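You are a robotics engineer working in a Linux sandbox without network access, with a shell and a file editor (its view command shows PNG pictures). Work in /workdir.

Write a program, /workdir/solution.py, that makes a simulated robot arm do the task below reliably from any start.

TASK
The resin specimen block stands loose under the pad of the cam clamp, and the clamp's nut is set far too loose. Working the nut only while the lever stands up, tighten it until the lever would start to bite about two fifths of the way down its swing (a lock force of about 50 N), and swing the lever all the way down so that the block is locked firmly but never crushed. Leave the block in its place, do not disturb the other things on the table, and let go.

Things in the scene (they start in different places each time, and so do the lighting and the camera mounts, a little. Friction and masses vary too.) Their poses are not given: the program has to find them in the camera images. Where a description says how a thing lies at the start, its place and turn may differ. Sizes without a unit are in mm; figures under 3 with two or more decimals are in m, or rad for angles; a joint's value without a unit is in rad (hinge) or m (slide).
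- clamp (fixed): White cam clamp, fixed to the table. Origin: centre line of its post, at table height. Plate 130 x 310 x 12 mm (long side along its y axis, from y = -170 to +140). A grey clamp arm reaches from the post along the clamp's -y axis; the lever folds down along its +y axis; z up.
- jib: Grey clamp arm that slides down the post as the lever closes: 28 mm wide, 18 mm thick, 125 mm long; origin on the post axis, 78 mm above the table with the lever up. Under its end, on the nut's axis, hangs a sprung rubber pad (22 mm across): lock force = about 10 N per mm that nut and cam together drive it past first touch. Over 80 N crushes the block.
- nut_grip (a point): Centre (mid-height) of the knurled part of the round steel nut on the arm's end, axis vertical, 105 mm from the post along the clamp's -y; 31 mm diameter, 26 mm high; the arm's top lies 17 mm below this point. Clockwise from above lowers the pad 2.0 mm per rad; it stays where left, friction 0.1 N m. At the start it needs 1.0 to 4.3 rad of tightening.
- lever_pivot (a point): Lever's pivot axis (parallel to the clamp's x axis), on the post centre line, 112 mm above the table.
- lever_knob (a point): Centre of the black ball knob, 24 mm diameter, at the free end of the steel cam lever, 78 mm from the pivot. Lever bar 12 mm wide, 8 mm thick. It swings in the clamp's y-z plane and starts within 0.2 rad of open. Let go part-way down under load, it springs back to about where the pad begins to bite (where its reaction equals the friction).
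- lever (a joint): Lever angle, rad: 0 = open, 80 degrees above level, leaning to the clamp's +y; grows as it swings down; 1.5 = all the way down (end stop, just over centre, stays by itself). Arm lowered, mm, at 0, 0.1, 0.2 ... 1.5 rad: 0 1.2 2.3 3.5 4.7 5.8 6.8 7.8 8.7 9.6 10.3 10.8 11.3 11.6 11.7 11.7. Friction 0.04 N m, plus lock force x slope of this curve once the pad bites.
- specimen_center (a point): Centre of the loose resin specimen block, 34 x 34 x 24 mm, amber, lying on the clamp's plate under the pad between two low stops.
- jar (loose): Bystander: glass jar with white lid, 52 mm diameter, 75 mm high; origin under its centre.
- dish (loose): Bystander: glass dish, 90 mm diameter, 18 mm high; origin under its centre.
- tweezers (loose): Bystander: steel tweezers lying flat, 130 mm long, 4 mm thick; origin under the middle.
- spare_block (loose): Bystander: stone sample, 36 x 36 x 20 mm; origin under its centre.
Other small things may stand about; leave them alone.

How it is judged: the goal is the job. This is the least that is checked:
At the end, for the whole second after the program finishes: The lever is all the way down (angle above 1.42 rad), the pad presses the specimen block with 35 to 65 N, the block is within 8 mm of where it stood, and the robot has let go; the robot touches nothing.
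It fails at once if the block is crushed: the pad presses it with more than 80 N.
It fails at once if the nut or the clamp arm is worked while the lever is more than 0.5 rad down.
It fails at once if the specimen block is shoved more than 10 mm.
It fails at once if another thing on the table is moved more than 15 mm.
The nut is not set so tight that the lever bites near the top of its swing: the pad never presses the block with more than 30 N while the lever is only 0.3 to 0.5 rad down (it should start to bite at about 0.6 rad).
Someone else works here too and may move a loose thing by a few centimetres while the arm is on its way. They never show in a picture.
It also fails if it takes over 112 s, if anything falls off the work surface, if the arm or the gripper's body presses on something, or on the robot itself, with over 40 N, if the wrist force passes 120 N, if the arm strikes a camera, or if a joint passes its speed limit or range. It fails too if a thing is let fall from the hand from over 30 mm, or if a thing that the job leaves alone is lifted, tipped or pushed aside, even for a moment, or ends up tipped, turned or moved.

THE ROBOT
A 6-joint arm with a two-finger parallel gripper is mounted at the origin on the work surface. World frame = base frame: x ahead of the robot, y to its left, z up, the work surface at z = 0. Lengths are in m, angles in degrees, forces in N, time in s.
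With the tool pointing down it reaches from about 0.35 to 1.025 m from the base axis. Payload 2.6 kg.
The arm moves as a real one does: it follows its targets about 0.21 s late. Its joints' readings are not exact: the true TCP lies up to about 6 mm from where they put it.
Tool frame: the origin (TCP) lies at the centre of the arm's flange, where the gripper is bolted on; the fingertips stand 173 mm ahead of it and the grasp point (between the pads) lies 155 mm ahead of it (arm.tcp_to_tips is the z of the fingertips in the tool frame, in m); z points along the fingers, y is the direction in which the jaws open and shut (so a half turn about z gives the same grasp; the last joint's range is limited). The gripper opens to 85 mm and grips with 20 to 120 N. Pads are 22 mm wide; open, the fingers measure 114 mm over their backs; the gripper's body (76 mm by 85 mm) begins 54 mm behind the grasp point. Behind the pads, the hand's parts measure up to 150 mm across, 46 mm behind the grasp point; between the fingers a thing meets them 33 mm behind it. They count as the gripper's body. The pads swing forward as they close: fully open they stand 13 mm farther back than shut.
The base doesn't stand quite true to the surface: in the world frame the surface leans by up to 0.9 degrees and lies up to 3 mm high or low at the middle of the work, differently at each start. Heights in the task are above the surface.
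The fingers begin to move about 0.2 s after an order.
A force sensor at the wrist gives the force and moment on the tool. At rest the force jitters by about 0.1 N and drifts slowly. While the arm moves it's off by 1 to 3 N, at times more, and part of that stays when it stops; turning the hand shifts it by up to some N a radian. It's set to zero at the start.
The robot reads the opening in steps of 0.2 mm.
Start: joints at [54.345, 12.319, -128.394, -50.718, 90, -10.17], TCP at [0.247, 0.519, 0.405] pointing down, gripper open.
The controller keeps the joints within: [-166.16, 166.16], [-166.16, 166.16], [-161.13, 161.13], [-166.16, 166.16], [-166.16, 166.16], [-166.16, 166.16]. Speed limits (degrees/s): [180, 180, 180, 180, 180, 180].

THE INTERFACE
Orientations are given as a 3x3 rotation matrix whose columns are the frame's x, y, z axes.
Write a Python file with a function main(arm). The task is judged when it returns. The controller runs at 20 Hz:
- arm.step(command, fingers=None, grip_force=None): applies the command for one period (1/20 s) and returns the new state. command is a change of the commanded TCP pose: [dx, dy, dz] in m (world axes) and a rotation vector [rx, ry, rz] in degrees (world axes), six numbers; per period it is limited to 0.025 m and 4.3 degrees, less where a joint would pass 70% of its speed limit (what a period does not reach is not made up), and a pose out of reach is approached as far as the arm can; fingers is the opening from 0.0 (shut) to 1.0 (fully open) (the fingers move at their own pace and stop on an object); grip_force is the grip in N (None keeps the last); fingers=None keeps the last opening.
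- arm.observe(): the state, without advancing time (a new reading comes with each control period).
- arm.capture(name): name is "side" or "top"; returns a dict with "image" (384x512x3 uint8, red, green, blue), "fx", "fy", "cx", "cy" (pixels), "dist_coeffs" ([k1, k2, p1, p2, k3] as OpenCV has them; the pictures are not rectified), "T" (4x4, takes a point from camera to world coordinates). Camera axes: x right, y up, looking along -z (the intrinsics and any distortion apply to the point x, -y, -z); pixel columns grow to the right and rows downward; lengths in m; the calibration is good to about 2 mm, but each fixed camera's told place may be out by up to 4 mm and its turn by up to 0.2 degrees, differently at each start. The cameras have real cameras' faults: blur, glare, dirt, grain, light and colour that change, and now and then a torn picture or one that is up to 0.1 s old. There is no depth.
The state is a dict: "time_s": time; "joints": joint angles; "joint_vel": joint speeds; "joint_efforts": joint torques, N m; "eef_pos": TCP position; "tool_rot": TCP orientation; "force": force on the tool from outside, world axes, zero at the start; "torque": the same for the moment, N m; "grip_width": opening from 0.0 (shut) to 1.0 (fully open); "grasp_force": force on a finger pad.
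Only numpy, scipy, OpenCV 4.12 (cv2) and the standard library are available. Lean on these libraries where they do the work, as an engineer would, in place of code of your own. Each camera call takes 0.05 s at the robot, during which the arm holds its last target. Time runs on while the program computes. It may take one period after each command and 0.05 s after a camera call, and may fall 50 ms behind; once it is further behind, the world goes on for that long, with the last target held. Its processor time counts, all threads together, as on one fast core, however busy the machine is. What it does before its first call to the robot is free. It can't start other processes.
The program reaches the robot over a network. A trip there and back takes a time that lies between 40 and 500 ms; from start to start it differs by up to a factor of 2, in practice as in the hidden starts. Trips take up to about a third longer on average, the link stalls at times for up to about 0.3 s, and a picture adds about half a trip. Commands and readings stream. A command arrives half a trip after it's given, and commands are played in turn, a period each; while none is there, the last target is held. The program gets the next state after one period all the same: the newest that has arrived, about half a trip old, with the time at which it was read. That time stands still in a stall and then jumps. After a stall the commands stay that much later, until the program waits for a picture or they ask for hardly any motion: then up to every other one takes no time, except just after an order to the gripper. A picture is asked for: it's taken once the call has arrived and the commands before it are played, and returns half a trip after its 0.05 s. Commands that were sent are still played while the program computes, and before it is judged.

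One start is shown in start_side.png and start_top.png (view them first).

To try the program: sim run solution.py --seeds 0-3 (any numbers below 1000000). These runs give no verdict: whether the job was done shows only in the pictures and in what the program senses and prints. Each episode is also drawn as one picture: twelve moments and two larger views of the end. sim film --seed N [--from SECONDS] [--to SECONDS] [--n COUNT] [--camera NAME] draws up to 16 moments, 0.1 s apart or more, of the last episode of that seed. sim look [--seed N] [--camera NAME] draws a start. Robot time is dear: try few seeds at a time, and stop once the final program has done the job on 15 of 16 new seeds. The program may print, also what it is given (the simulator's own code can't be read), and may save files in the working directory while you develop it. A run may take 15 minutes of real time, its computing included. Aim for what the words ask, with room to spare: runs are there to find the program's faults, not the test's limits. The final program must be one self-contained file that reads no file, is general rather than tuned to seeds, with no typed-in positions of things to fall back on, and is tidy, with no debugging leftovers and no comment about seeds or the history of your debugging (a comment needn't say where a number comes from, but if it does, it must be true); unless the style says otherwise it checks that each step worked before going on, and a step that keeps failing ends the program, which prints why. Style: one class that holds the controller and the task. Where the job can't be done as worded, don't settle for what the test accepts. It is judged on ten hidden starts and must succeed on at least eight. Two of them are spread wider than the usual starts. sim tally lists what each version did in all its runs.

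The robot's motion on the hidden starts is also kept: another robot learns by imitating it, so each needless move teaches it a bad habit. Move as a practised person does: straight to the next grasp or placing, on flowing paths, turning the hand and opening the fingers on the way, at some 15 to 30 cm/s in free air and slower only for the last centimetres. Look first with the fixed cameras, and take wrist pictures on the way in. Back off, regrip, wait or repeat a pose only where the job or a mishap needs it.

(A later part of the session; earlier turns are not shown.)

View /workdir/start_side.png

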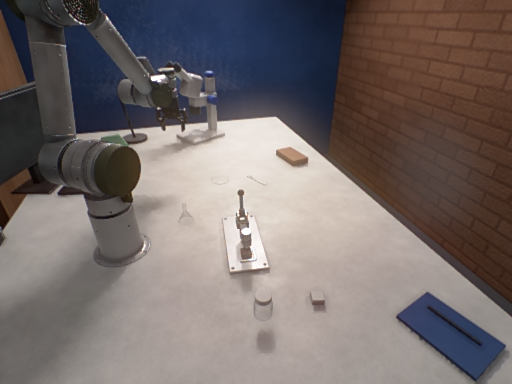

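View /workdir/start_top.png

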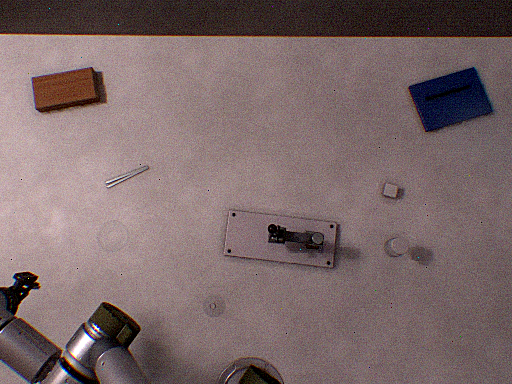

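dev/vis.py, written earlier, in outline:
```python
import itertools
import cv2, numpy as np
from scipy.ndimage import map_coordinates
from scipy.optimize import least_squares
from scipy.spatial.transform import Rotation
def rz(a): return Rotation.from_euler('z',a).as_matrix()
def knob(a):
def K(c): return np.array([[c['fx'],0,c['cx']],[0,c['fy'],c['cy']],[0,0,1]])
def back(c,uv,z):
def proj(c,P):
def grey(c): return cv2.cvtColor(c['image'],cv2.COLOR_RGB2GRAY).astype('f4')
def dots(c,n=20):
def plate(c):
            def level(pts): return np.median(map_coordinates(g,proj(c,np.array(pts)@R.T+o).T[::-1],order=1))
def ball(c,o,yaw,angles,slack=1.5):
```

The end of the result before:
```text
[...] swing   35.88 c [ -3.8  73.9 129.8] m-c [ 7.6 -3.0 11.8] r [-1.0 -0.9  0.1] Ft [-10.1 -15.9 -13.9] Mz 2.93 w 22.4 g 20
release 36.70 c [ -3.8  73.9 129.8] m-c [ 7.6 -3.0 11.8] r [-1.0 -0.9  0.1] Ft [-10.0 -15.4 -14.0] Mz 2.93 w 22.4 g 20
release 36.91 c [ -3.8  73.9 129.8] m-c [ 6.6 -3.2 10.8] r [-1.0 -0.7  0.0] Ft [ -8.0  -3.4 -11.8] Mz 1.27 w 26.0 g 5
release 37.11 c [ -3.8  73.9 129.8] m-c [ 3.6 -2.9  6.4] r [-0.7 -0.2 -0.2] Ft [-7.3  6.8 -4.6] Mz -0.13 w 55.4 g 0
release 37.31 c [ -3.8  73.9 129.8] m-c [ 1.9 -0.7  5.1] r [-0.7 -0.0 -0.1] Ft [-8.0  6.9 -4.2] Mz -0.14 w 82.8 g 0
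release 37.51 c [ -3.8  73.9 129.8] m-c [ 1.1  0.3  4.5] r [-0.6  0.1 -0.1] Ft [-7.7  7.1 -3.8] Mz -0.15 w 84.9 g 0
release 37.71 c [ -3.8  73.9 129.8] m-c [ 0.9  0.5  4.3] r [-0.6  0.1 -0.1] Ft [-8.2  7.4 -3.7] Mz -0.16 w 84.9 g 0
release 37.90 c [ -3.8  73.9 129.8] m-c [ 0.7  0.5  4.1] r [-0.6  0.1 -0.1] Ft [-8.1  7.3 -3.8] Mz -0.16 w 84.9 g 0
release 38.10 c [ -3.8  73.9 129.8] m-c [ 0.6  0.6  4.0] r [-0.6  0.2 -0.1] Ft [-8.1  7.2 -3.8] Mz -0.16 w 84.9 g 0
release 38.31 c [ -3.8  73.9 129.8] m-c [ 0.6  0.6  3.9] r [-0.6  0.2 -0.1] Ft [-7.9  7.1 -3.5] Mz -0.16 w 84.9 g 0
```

```bash
cd /workdir; cat > dev/kin.py <<'E'
import pickle,numpy as np
from scipy.optimize import least_squares
from scipy.spatial.transform import Rotation as Ro
np.set_printoptions(precision=4,suppress=True,linewidth=170)
S=[l[4] for f in('593','656') for l in pickle.load(open(f'data/e1_{f}.pkl','rb'))['log'][::10]]
Q=np.radians([s['joints'] for s in S]);P=np.array([s['eef_pos'] for s in S]);R=np.array([s['tool_rot'] for s in S])
print(np.degrees(Q.min(0)),np.degrees(Q.max(0)))
import itertools
for s2,s3,s4,s5 in itertools.product((1,-1),repeat=4):
    def fr(q):
        A=Ro.from_euler('z',q[:,0]);B=A*Ro.from_euler('y',s2*q[:,1]);C=B*Ro.from_euler('y',s3*q[:,2]);D=C*Ro.from_euler('y',s4*q[:,3]);E=D*Ro.from_euler('z',s5*q[:,4]);return A,B,C,D,E
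    A,B,C,D,E=fr(Q)
    z=np.einsum('nji,nj->ni',E.as_matrix(),R[:,:,2])
    if z.std(0).max()>.01: continue
    M=np.stack([A.apply([0,0,1]),A.apply([1,0,0]),A.apply([0,1,0]),B.apply([0,0,1]),B.apply([1,0,0]),C.apply([0,0,1]),C.apply([1,0,0]),D.apply([0,0,1]),R[:,:,2]],-1)
    x,res,*_=np.linalg.lstsq(M.reshape(-1,9),P.ravel(),rcond=None);print(s2,s3,s4,s5,z.mean(0),x,res)
    print(np.einsum('nji,njk->nik',E.as_matrix(),R)[0],np.degrees(Q[0]))
E
python3 dev/kin.py
```

```text
[ -22.1855   -3.8512 -144.5695  -79.601    50.0915  -47.4666] [  54.3539   39.2217 -100.893   -14.9599  113.8356  130.9905]
1 -1 1 1 [-0. -1.  0.] [0.3252 0.     0.1015 0.4438 0.     0.374  0.     0.2344 0.0647] [0.]
[[ 0.1766 -0.9843  0.    ]
 [-0.     -0.     -1.    ]
 [ 0.9843  0.1766 -0.    ]] [  54.3535   12.6488 -128.702   -50.4718   90.0024  -10.1706]
```

```bash
cd /workdir; cat > dev/occ.py <<'E'
import sys;sys.path.insert(0,'dev')
from vis import *
import pickle
Ro=Rotation
np.set_printoptions(precision=0,suppress=True,linewidth=170)
def ik(t,R):
    z=R[:,2];W=t-.0647*z
    q1=np.arctan2(W[1],W[0])-np.arcsin(.1015/np.hypot(*W[:2]));ay=np.array([-np.sin(q1),np.cos(q1),0]);ax=np.array([np.cos(q1),np.sin(q1),0])
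    dz=np.cross(ay,z);dz/=np.linalg.norm(dz)
    if dz@ax<0:dz=-dz
    V=W-.2344*dz;r,h=V@ax,V[2]-.3252
    c=(r*r+h*h-.4438**2-.374**2)/(2*.4438*.374);e=np.arccos(np.clip(c,-1,1))
    q2=np.arctan2(r,h)-np.arctan2(.374*np.sin(e),.4438+.374*np.cos(e));q3=-e
    q4=np.arctan2(dz@ax,dz[2])-q2+q3;q5=np.arccos(-z@ay)
    E=(Ro.from_euler('z',q1)*Ro.from_euler('y',q2-q3+q4)*Ro.from_euler('z',q5)).as_matrix();M=E.T@R
    q6=np.arctan2(M[0,0],M[2,0])*-1
    El=np.array([0,0,.3252])+.4438*(np.sin(q2)*ax+[0,0,np.cos(q2)])
    return np.degrees([q1,q2,q3,q4,q5,q6]),W,V,ay,El
def segs(t,R):
    q,W,V,ay,El=ik(t,R)
    return [(V+.045*ay,V-.16*ay,.05),(W,V,.04),(V-.1015*ay,El,.04),(W-.06*R[:,2],t+.1*R[:,2],.04)]
def clear(t,R,P,cam):
    out=[]
    for a,b,r in segs(t,R):
        X=a+np.linspace(0,1,20)[:,None]*(b-a);d=(cam-P)/np.linalg.norm(cam-P);X=X-P
        out.append(np.linalg.norm(X-np.outer(X@d,d),axis=1).min()-r)
    return np.array(out)
if __name__=='__main__':
  T=[]
  for f in('593','656'):
    d=pickle.load(open(f'data/e1_{f}.pkl','rb'));s=[l for l in d['log'] if l[0]=='release'][-1][4];c=[p for p in d['pics'] if p[0]=='release'][0][2]
    print(ik(s['eef_pos'],s['tool_rot'])[0],s['joints'],1e3*clear(s['eef_pos'],s['tool_rot'],d['o']+rz(d['yaw'])@knob(.73),c['T'][:3,3]))
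    im=cv2.resize(c['image'],None,fx=2,fy=2)[...,::-1].copy()
    for a,b,r in segs(s['eef_pos'],s['tool_rot']):
        for p in(a,b): cv2.circle(im,tuple((2*proj(c,p)[0]).astype(int)),int(2*r*484/np.linalg.norm(p-c['T'][:3,3])),(0,255,0))
        cv2.line(im,*[tuple((2*proj(c,p)[0]).astype(int)) for p in(a,b)],(0,0,255))
    T.append(im[150:,100:700])
  cv2.imwrite('m.png',np.hstack(T))
  cam=np.array([.24,0,1.37])
  for al,be in[(40,0),(50,0),(60,0),(70,0),(50,15),(60,15),(50,-15),(60,-15)]:
    print('tilt',al,be)
    for o in[(.40,-.12),(.42,.1),(.53,0),(.66,-.15),(.68,.1)]:
        row=[];J=[]
        for yaw in(-60,-45,-30,-15,0,15,30):
            Y=Ro.from_euler('z',yaw,degrees=True);R=(Y*Ro.from_euler('x',-al,degrees=True)*Ro.from_euler('y',-be,degrees=True)*Ro.from_euler('z',-90,degrees=True)*Ro.from_euler('x',180,degrees=True)).as_matrix()
            O=np.array([*o,0]);t=O+Y.apply(knob(1.1))-.158*R[:,2]
            row.append(min(clear(t,R,O+Y.apply(knob(a)),cam)[:3].min() for a in(.45,.7,1.0)));J.append(ik(t,R)[0])
        print('  ',o,1e3*np.array(row),np.min(J,0),np.max(J,0))
E
python3 dev/occ.py
```

View /workdir/m.png

```text
[   8.   35. -106.  -27.   56.  129.] [   8.   35. -106.  -27.   56.  129.] [ 2. 97. 24. 13.]
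[  18.   39. -107.  -43.   51.  111.] [  18.   39. -107.  -43.   51.  111.] [ 57. 113.  79.  13.]
tilt 40 0
   (0.4, -0.12) [-27.  12.  59.  95.   2. -11. -27.] [ -11.   21. -164. -196.   50.   46.] [  -1.   98. -123.  -23.   65.  146.]
   (0.42, 0.1) [-32. -50. -33.   6.  53. 107.  42.] [  10.   22. -157. -109.   50.   89.] [  29.   42. -111.   -9.   77.  164.]
   (0.53, 0) [-28. -47. -10.  41.  96.  83.  23.] [   1.   29. -148. -125.   50.   66.] [ 13.  52. -97.  -5.  72. 157.]
   (0.66, -0.15) [-37. -40.  13.  71.  98.  91.  76.] [ -10.   40. -129. -122.   50.   46.] [ -3.  56. -74.   2.  66. 148.]
   (0.68, 0.1) [-22. -36. -40. -13.  43. 102. 107.] [   7.   41. -121.  -88.   50.   74.] [ 18.  53. -59.  15.  75. 162.]
tilt 50 0
   (0.4, -0.12) [-37. -34.  21.  88.  13.  18.   2.] [  -9.   22. -160. -197.   40.   46.] [   3.  100. -115.   -8.   61.  152.]
   (0.42, 0.1) [-28. -32. -27. -40.  19.  83.  57.] [  11.   23. -155. -106.   40.   94.] [  33.   44. -101.    6.   75.  167.]
   (0.53, 0) [-37. -27. -47.   7.  77.  77.  28.] [   2.   31. -145. -133.   40.   67.] [ 16.  60. -87.  10.  69. 161.]
   (0.66, -0.15) [-36. -21. -18.  56. 125.  94.  67.] [  -8.   42. -125. -134.   40.   43.] [ -1.  65. -61.  19.  62. 153.]
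   (0.68, 0.1) [-29. -28.  -8. -48.  21.  98. 120.] [   8.   43. -120.  -93.   40.   75.] [ 20.  62. -41.  35.  73. 165.]
tilt 60 0
   (0.4, -0.12) [-34. -24. -21.  56.  29.  42.  28.] [  -8.   24. -156. -197.   31.   43.] [   6.  101. -106.    7.   58.  159.]
   (0.42, 0.1) [-36. -22.   2. -17. -19.  54.  73.] [  11.   25. -154.  -98.   31.  101.] [ 36.  44. -91.  20.  74. 170.]
   (0.53, 0) [-36. -18.  -3. -32.  51.  78.  45.] [   2.   32. -141. -140.   30.   66.] [ 18.  68. -75.  26.  66. 165.]
   (0.66, -0.15) [-36. -11. -42.  34. 124.  88.  68.] [  -8.   43. -120. -144.   30.   38.] [  1.  73. -45.  38.  58. 159.]
   (0.68, 0.1) [-30. -21.   3.  -8.  -4.  93. 116.] [   8.   44. -118.  -99.   31.   75.] [ 22.  82.  -0.  67.  71. 169.]
tilt 70 0
   (0.4, -0.12) [-31.  -6. -26.  11.  46.  61.  49.] [  -7.   25. -153. -197.   21.   37.] [  9. 102. -96.  22.  55. 166.]
   (0.42, 0.1) [-38. -17.  10.  33.  -6.  18.  87.] [  12.   26. -151.  -81.   21.  112.] [ 38.  44. -80.  34.  73. 174.]
   (0.53, 0) [-39. -11.  14.  -8.  15.  84.  61.] [   3.   33. -138. -148.   21.   62.] [ 20.  77. -62.  42.  65. 170.]
   (0.66, -0.15) [-25.  -2.   8.   1. 122.  92.  80.] [  -7.   45. -115. -153.   20.   30.] [  3.  82. -17.  63.  56. 166.]
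   (0.68, 0.1) [-33. -18.  11.  35. -14.  79. 115.] [   9.   46. -114. -106.   21.   72.] [ 24.  83.  -0.  75.  70. 172.]
tilt 50 15
   (0.4, -0.12) [-27.  31.  86.  13.  19.  -0. -33.] [ -11.   24. -156. -214.   38.   32.] [   3.  108. -123.  -22.   67.  151.]
   (0.42, 0.1) [-23. -33. -32.  29.  98.  56.  40.] [  15.   25. -154. -161.   38.   76.] [  33.   77. -105.    1.   64.  170.]
   (0.53, 0) [-18. -45.  18.  93.  70.  30.   2.] [   5.   32. -142. -165.   39.   51.] [ 16.  77. -94.   1.  57. 161.]
   (0.66, -0.15) [-31.  -6.  74. 127.  97.  75.  62.] [  -9.   44. -124. -153.   39.   34.] [ -0.  72. -75.   2.  65. 151.]
   (0.68, 0.1) [-22.  -5. -35.  40. 117. 122.  96.] [  11.   44. -120. -126.   38.   59.] [ 20.  64. -52.  25.  61. 166.]
tilt 60 15
   (0.4, -0.12) [-29. -17.  64.  29.  43.  28. -25.] [  -7.   26. -153. -213.   29.   28.] [   6.  108. -114.   -4.   59.  158.]
   (0.42, 0.1) [-18.   6. -22.  -9.  66.  73.  60.] [  16.   27. -151. -161.   29.   76.] [ 36.  80. -95.  16.  63. 172.]
   (0.53, 0) [-12.  -8. -22.  63.  76.  47.  25.] [   6.   34. -137. -170.   29.   46.] [ 18.  83. -83.  18.  55. 166.]
   (0.66, -0.15) [ -5. -48.  46. 126.  97.  79.  64.] [  -7.   45. -116. -161.   29.   28.] [  1.  79. -62.  22.  59. 157.]
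   (0.68, 0.1) [-17.   8. -14.   8. 106. 122. 101.] [  11.   46. -114. -134.   29.   53.] [ 22.  71. -29.  48.  59. 169.]
tilt 50 -15
   (0.4, -0.12) [-16. -36. -47.   4.  68.  22.  23.] [ -14.   20. -163. -163.   39.   65.] [   4.   80. -107.    4.   71.  152.]
   (0.42, 0.1) [  2. -27. -36. -15. -44.  -3.  62.] [   6.   22. -143.  -52.   43.  110.] [ 32.  33. -98.  11.  86. 165.]
   (0.53, 0) [ -5. -34. -31. -30. -14.  55.  84.] [  -2.   29. -142.  -84.   39.   86.] [ 16.  42. -80.  19.  80. 160.]
   (0.66, -0.15) [-15. -35. -26. -41.  34. 115.  88.] [ -12.   40. -126. -105.   39.   59.] [ -0.  59. -46.  34.  73. 153.]
   (0.68, 0.1) [  7. -24. -33. -11. -31.  -2.  80.] [   4.   41. -112.  -52.   39.   93.] [ 20.  67. -30.  45.  85. 164.]
tilt 60 -15
   (0.4, -0.12) [-23. -35. -15. -34.  41.  31.  46.] [ -12.   23. -158. -168.   30.   67.] [  7.  87. -98.  17.  68. 159.]
   (0.42, 0.1) [ -5. -33. -25.  -1.  -3. -30.  40.] [   7.   24. -140.  -40.   35.  121.] [ 34.  39. -88.  24.  85. 169.]
   (0.53, 0) [-11. -36. -20.   4. -43.  37.  79.] [  -2.   31. -141.  -84.   29.   93.] [ 18.  49. -68.  33.  77. 164.]
   (0.66, -0.15) [-25. -35. -14. -30.  19. 121.  80.] [ -11.   41. -122. -116.   29.   57.] [  1.  70. -24.  54.  70. 160.]
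   (0.68, 0.1) [  5. -27. -27.   1.   5. -17.  81.] [   5.   43. -111.  -48.   30.  100.] [ 22.  82.  -0.  69.  83. 168.]
```

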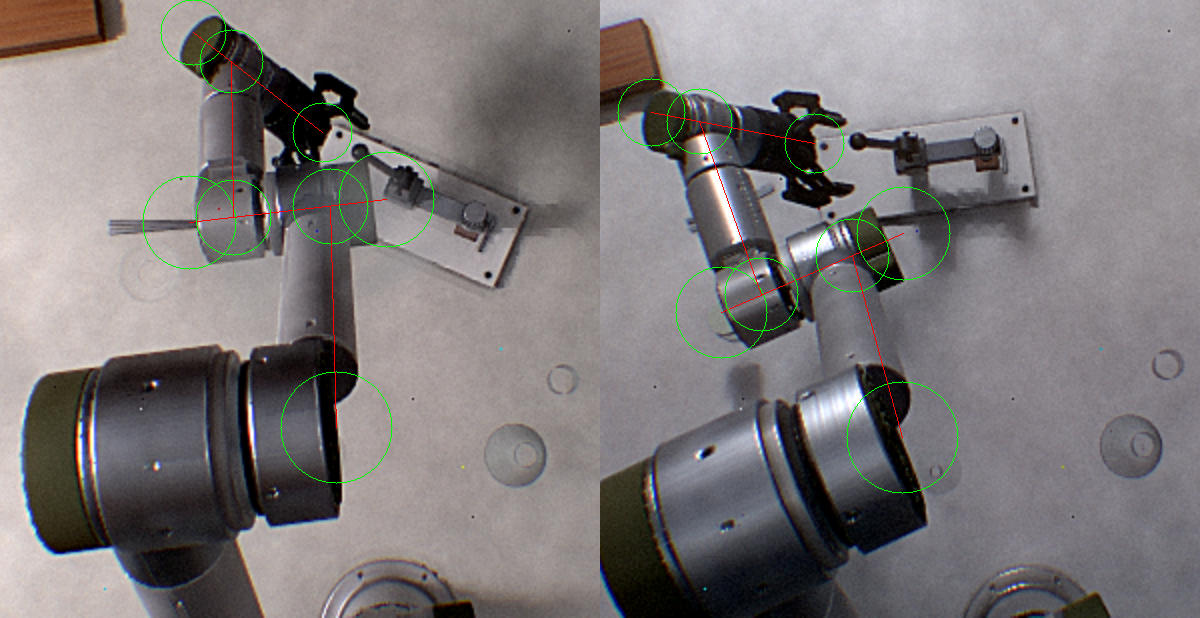

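```bash
cd /workdir; cat > dev/occ2.py <<'E'
import sys;sys.path.insert(0,'dev')
from occ import *
def cyl(a,b,r):
    u=(b-a)/np.linalg.norm(b-a);e=np.cross(u,[.3,.2,.9]);e/=np.linalg.norm(e);f=np.cross(u,e);an=np.arange(12)*np.pi/6
    ring=r*(np.outer(np.cos(an),e)+np.outer(np.sin(an),f));return np.r_[a+ring,b+ring]
def box(t,R,x,y,z): return t+np.array(list(itertools.product(x,y,z)))@R.T
def cl(t,R,P,cam):
    q,W,V,ay,El=ik(t,R)
    parts=[cyl(V+.04*ay,V-.148*ay,.05),cyl(W,V,.04),cyl(V-.1015*ay,El,.04),cyl(W-.06*R[:,2],t+.1*R[:,2],.04),cyl(El-.14*ay,El+.13*ay,.07),
      box(t,R,(-.02,.02),(-.075,.075),(.06,.115)),box(t,R,(-.011,.011),(.042,.06),(.1,.16)),box(t,R,(-.011,.011),(-.042,-.06),(.1,.16))]
    out=[]
    for X in parts:
        s=(P[2]-cam[2])/(X[:,2]-cam[2]);Y=(cam+s[:,None]*(X-cam)-P)[:,:2]*1e3
        out.append(-cv2.pointPolygonTest(cv2.convexHull(Y.astype('f4')),(0,0),True))
    return np.array(out),V[2]
cam=np.array([.24,0,1.37])
for al,k,off,bm in[(35,.6,0,15),(40,.6,0,15),(40,.6,10,15),(35,.6,10,15),(40,0,0,0),(35,0,0,0)]:
    print('rule',al,k,off,bm)
    for o in[(.42,-.12),(.44,.1),(.53,0),(.66,-.15),(.68,.1)]:
        row=[];J=[];vz=[]
        for rel in(-55,-45,-35,-25,-10,5,20,35):
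            yaw=rel+np.degrees(np.arctan2(o[1],o[0]));Y=Ro.from_euler('z',yaw,degrees=True);O=np.array([*o,0])
            be=np.clip(-k*(rel+off),-bm,bm)
            R=(Y*Ro.from_euler('x',-al,degrees=True)*Ro.from_euler('y',-be,degrees=True)*Ro.from_euler('z',-90,degrees=True)*Ro.from_euler('x',180,degrees=True)).as_matrix()
            t=O+Y.apply(knob(1.1))-.16*R[:,2]
            C=np.array([cl(t,R,O+Y.apply(knob(a)),cam)[0] for a in(.4,.7,1.0)]);row.append('%4.0f(%d,%d)'%(C.min(),*np.unravel_index(C.argmin(),C.shape)))
            for a in(0,1.1,1.5): t=O+Y.apply(knob(a))-.16*R[:,2];J.append(ik(t,R)[0]);vz.append(ik(t,R)[2][2])
        print('  ',o,*row,np.min(J,0)[2:],np.max(J,0)[5],round(min(vz),2))
E
python3 dev/occ2.py
```

```bash
cd /workdir; mkdir -p looks; for s in $(seq 100 179); do f=$(sim look --seed $s --camera top | cut -d' ' -f2); mv $f looks/t$s.png; done; cat > dev/p3.py <<'E'
import sys;sys.path.insert(0,'dev')
from vis import *
import pickle
c=dict(pickle.load(open('data/c0.pkl','rb'))['top'][0]);T=[];rows=[]
for s in range(100,180):
    c['image']=cv2.imread(f'looks/t{s}.png')[...,::-1].copy();b=plate(c)
    if b[1] is None: print(s,'none');continue
    k=ball(c,b[1],b[2],np.arange(-.2,.4,.005),4);n=b[1]+rz(b[2])@[0,-.105,0]
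    rows.append([s,b[0],*b[1][:2],np.degrees(b[2]),np.degrees(b[2]-np.arctan2(b[1][1],b[1][0])),np.hypot(*n[:2]),b[3].sum(),b[5],k[0],k[2]])
    u,v=proj(c,b[1])[0].astype(int);T.append(cv2.copyMakeBorder(c['image'],80,80,80,80,0)[v+20:v+140,u:u+160,::-1])
np.set_printoptions(precision=2,suppress=True,linewidth=150);R=np.array(rows);print(np.percentile(R,[0,5,50,95,100],axis=0));print(R[R[:,7]<4])
while len(T)%10:T.append(T[0]*0)
cv2.imwrite('m.png',np.vstack([np.hstack(T[i:i+10]) for i in range(0,len(T),10)]))
E
python3 dev/p3.py
```

View /workdir/m.png

```text
rule 35 0.6 0 15
   (0.42, -0.12)   10(0,0)   14(2,3)   13(2,3)   10(2,3)    7(2,3)    7(2,3)    9(2,3)    8(2,3) [-158. -108.   52.   65.] 152.97542287572057 0.3
   (0.44, 0.1)    5(0,0)   20(2,3)   18(2,3)   17(2,3)   14(2,3)   13(2,3)   15(2,3)    6(2,4) [-156. -105.   52.   65.] 152.81998105571014 0.29
   (0.53, 0)   -9(0,0)   20(2,3)   17(2,3)   14(2,3)   11(2,3)   11(2,3)   13(2,3)   11(2,3) [-144.  -94.   52.   64.] 152.08358058423786 0.29
   (0.66, -0.15)  -43(0,0)    2(0,0)   18(2,3)   14(2,3)   12(2,3)   11(2,3)   10(2,5)    7(2,5) [-122.  -77.   52.   62.] 151.07795499754258 0.28
   (0.68, 0.1)  -32(2,0)   -0(0,0)   22(2,3)   19(2,3)   16(2,3)   15(2,5)   13(2,5)   10(2,5) [-121.  -76.   52.   62.] 151.01941387414146 0.28
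rule 40 0.6 0 15
   (0.42, -0.12)  -23(0,0)   15(0,0)   19(2,3)   17(2,3)   14(2,3)   13(2,3)   14(2,3)  -30(2,4) [-158. -111.   48.   67.] 154.95717958175555 0.28
   (0.44, 0.1)  -16(1,0)   14(0,0)   25(2,5)   23(2,3)   21(2,3)   20(2,3)   20(2,5)  -34(2,4) [-156. -109.   48.   67.] 154.79329519396381 0.28
   (0.53, 0)  -29(1,0)   -0(0,0)   24(2,3)   21(2,3)   18(2,3)   17(2,3)   18(2,5)   16(2,5) [-145.  -97.   48.   65.] 154.01301313683334 0.27
   (0.66, -0.15)  -54(2,0)  -20(1,0)   24(2,5)   20(2,3)   17(2,3)   16(2,3)   15(2,5)   12(2,5) [-123.  -81.   48.   63.] 152.93706993511174 0.26
   (0.68, 0.1)  -24(2,0)  -10(2,0)   27(2,5)   25(2,3)   22(2,3)   20(2,5)   18(2,5)   14(2,5) [-121.  -80.   48.   63.] 152.87406515997196 0.26
rule 40 0.6 10 15
   (0.42, -0.12)  -23(0,0)   15(0,0)   19(2,3)   17(2,3)   15(2,3)   16(2,3)   16(2,3)  -30(2,4) [-158. -111.   48.   67.] 154.95717958175555 0.28
   (0.44, 0.1)  -16(1,0)   14(0,0)   25(2,5)   23(2,3)   22(2,3)   22(2,5)   21(2,5)  -34(2,4) [-156. -109.   48.   67.] 154.79329519396381 0.28
   (0.53, 0)  -29(1,0)   -0(0,0)   24(2,3)   22(2,3)   20(2,3)   20(2,5)   18(2,5)   16(2,5) [-145.  -97.   48.   65.] 154.01301313683334 0.27
   (0.66, -0.15)  -54(2,0)  -20(1,0)   24(2,5)   22(2,3)   20(2,5)   18(2,5)   15(2,5)   12(2,5) [-123.  -81.   48.   63.] 152.93706993511174 0.26
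   (0.68, 0.1)  -24(2,0)  -10(2,0)   27(2,5)   25(2,5)   23(2,5)   21(2,5)   19(2,5)   14(2,5) [-121.  -80.   48.   63.] 152.87406515997196 0.26
rule 35 0.6 10 15
   (0.42, -0.12)   10(0,0)   14(2,3)   13(2,3)   10(2,3)    9(2,3)   10(2,3)   11(2,3)    8(2,3) [-158. -108.   52.   65.] 152.97542287572057 0.3
   (0.44, 0.1)    5(0,0)   20(2,3)   18(2,3)   16(2,3)   15(2,3)   16(2,3)   16(2,5)    6(2,4) [-156. -105.   52.   65.] 152.81998105571014 0.29
   (0.53, 0)   -9(0,0)   20(2,3)   17(2,3)   15(2,3)   13(2,3)   15(2,3)   14(2,5)   11(2,3) [-144.  -94.   52.   64.] 152.08358058423786 0.29
   (0.66, -0.15)  -43(0,0)    2(0,0)   18(2,3)   16(2,3)   14(2,3)   14(2,5)   11(2,5)    7(2,5) [-122.  -77.   52.   62.] 151.07795499754258 0.28
   (0.68, 0.1)  -32(2,0)   -0(0,0)   22(2,3)   20(2,3)   19(2,5)   17(2,5)   14(2,5)   10(2,5) [-121.  -76.   52.   62.] 151.01941387414146 0.28
rule 40 0 0 0
   (0.42, -0.12)  -64(1,0)  -51(0,0)  -17(0,0)   18(2,3)   15(2,3)   12(2,3)  -74(2,4)  -21(0,4) [-161. -164.   50.   53.] 153.88538912242916 0.21
   (0.44, 0.1)  -64(2,0)  -43(2,0)  -15(1,0)   16(0,0)   22(2,3)   19(2,3)  -71(2,4)  -36(0,4) [-160. -160.   50.   52.] 153.83849367917634 0.21
   (0.53, 0)  -50(0,2)  -62(2,0)  -30(1,0)    4(0,0)   20(2,3)   16(2,3)   12(2,3)  -63(2,4) [-149. -139.   50.   51.] 153.61515433604418 0.2
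   (0.66, -0.15)  -32(0,2)  -49(0,2)  -64(2,0)  -22(2,0)   20(2,5)   14(2,3)    8(2,3)    2(2,3) [-128. -114.   50.   50.] 153.30675023489576 0.19
   (0.68, 0.1)  -53(1,2)  -40(2,2)  -34(2,0)  -19(2,0)   23(2,5)   19(2,3)   13(2,3)    7(2,3) [-126. -113.   50.   50.] 153.28866587509395 0.19
rule 35 0 0 0
   (0.42, -0.12)  -45(0,0)  -19(0,0)   12(0,0)   12(2,3)    9(2,3)    6(2,3)  -55(2,4)  -40(2,2) [-163. -162.   55.   52.] 151.6215123263324 0.23
   (0.44, 0.1)  -49(0,0)  -24(0,0)    6(0,0)   18(2,3)   15(2,3)   12(2,3)  -49(2,4)  -53(0,4) [-161. -156.   55.   52.] 151.5879345820406 0.22
   (0.53, 0)  -63(0,0)  -41(0,0)   -9(0,0)   18(2,3)   13(2,3)    9(2,3)    5(2,3)  -41(2,4) [-150. -135.   55.   52.] 151.42862426006613 0.22
   (0.66, -0.15)  -35(2,0)  -63(2,0)  -43(0,0)   -1(0,0)   14(2,3)    9(2,3)    3(2,3)   -3(2,3) [-128. -109.   55.   51.] 151.21024462475995 0.21
   (0.68, 0.1)  -51(0,2)  -60(2,0)  -42(2,0)   -4(0,0)   19(2,5)   14(2,3)    7(2,3)    1(2,3) [-127. -108.   55.   51.] 151.19749599309586 0.21
```

```text
[[100.     2.41   0.4   -0.24 -36.48 -43.41   0.41   4.     0.02  -0.04   0.27]
 [103.95   2.72   0.43  -0.15 -26.23 -22.7    0.44   4.     0.13  -0.02   0.47]
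 [139.5    3.05   0.54   0.01   2.12   2.13   0.55   4.     0.3    0.09   0.69]
 [175.05   3.23   0.66   0.14  31.93  31.18   0.67   4.     0.49   0.19   0.75]
 [179.     3.32   0.69   0.17  49.45  41.75   0.71   4.     0.66   0.22   0.76]]
[]
```

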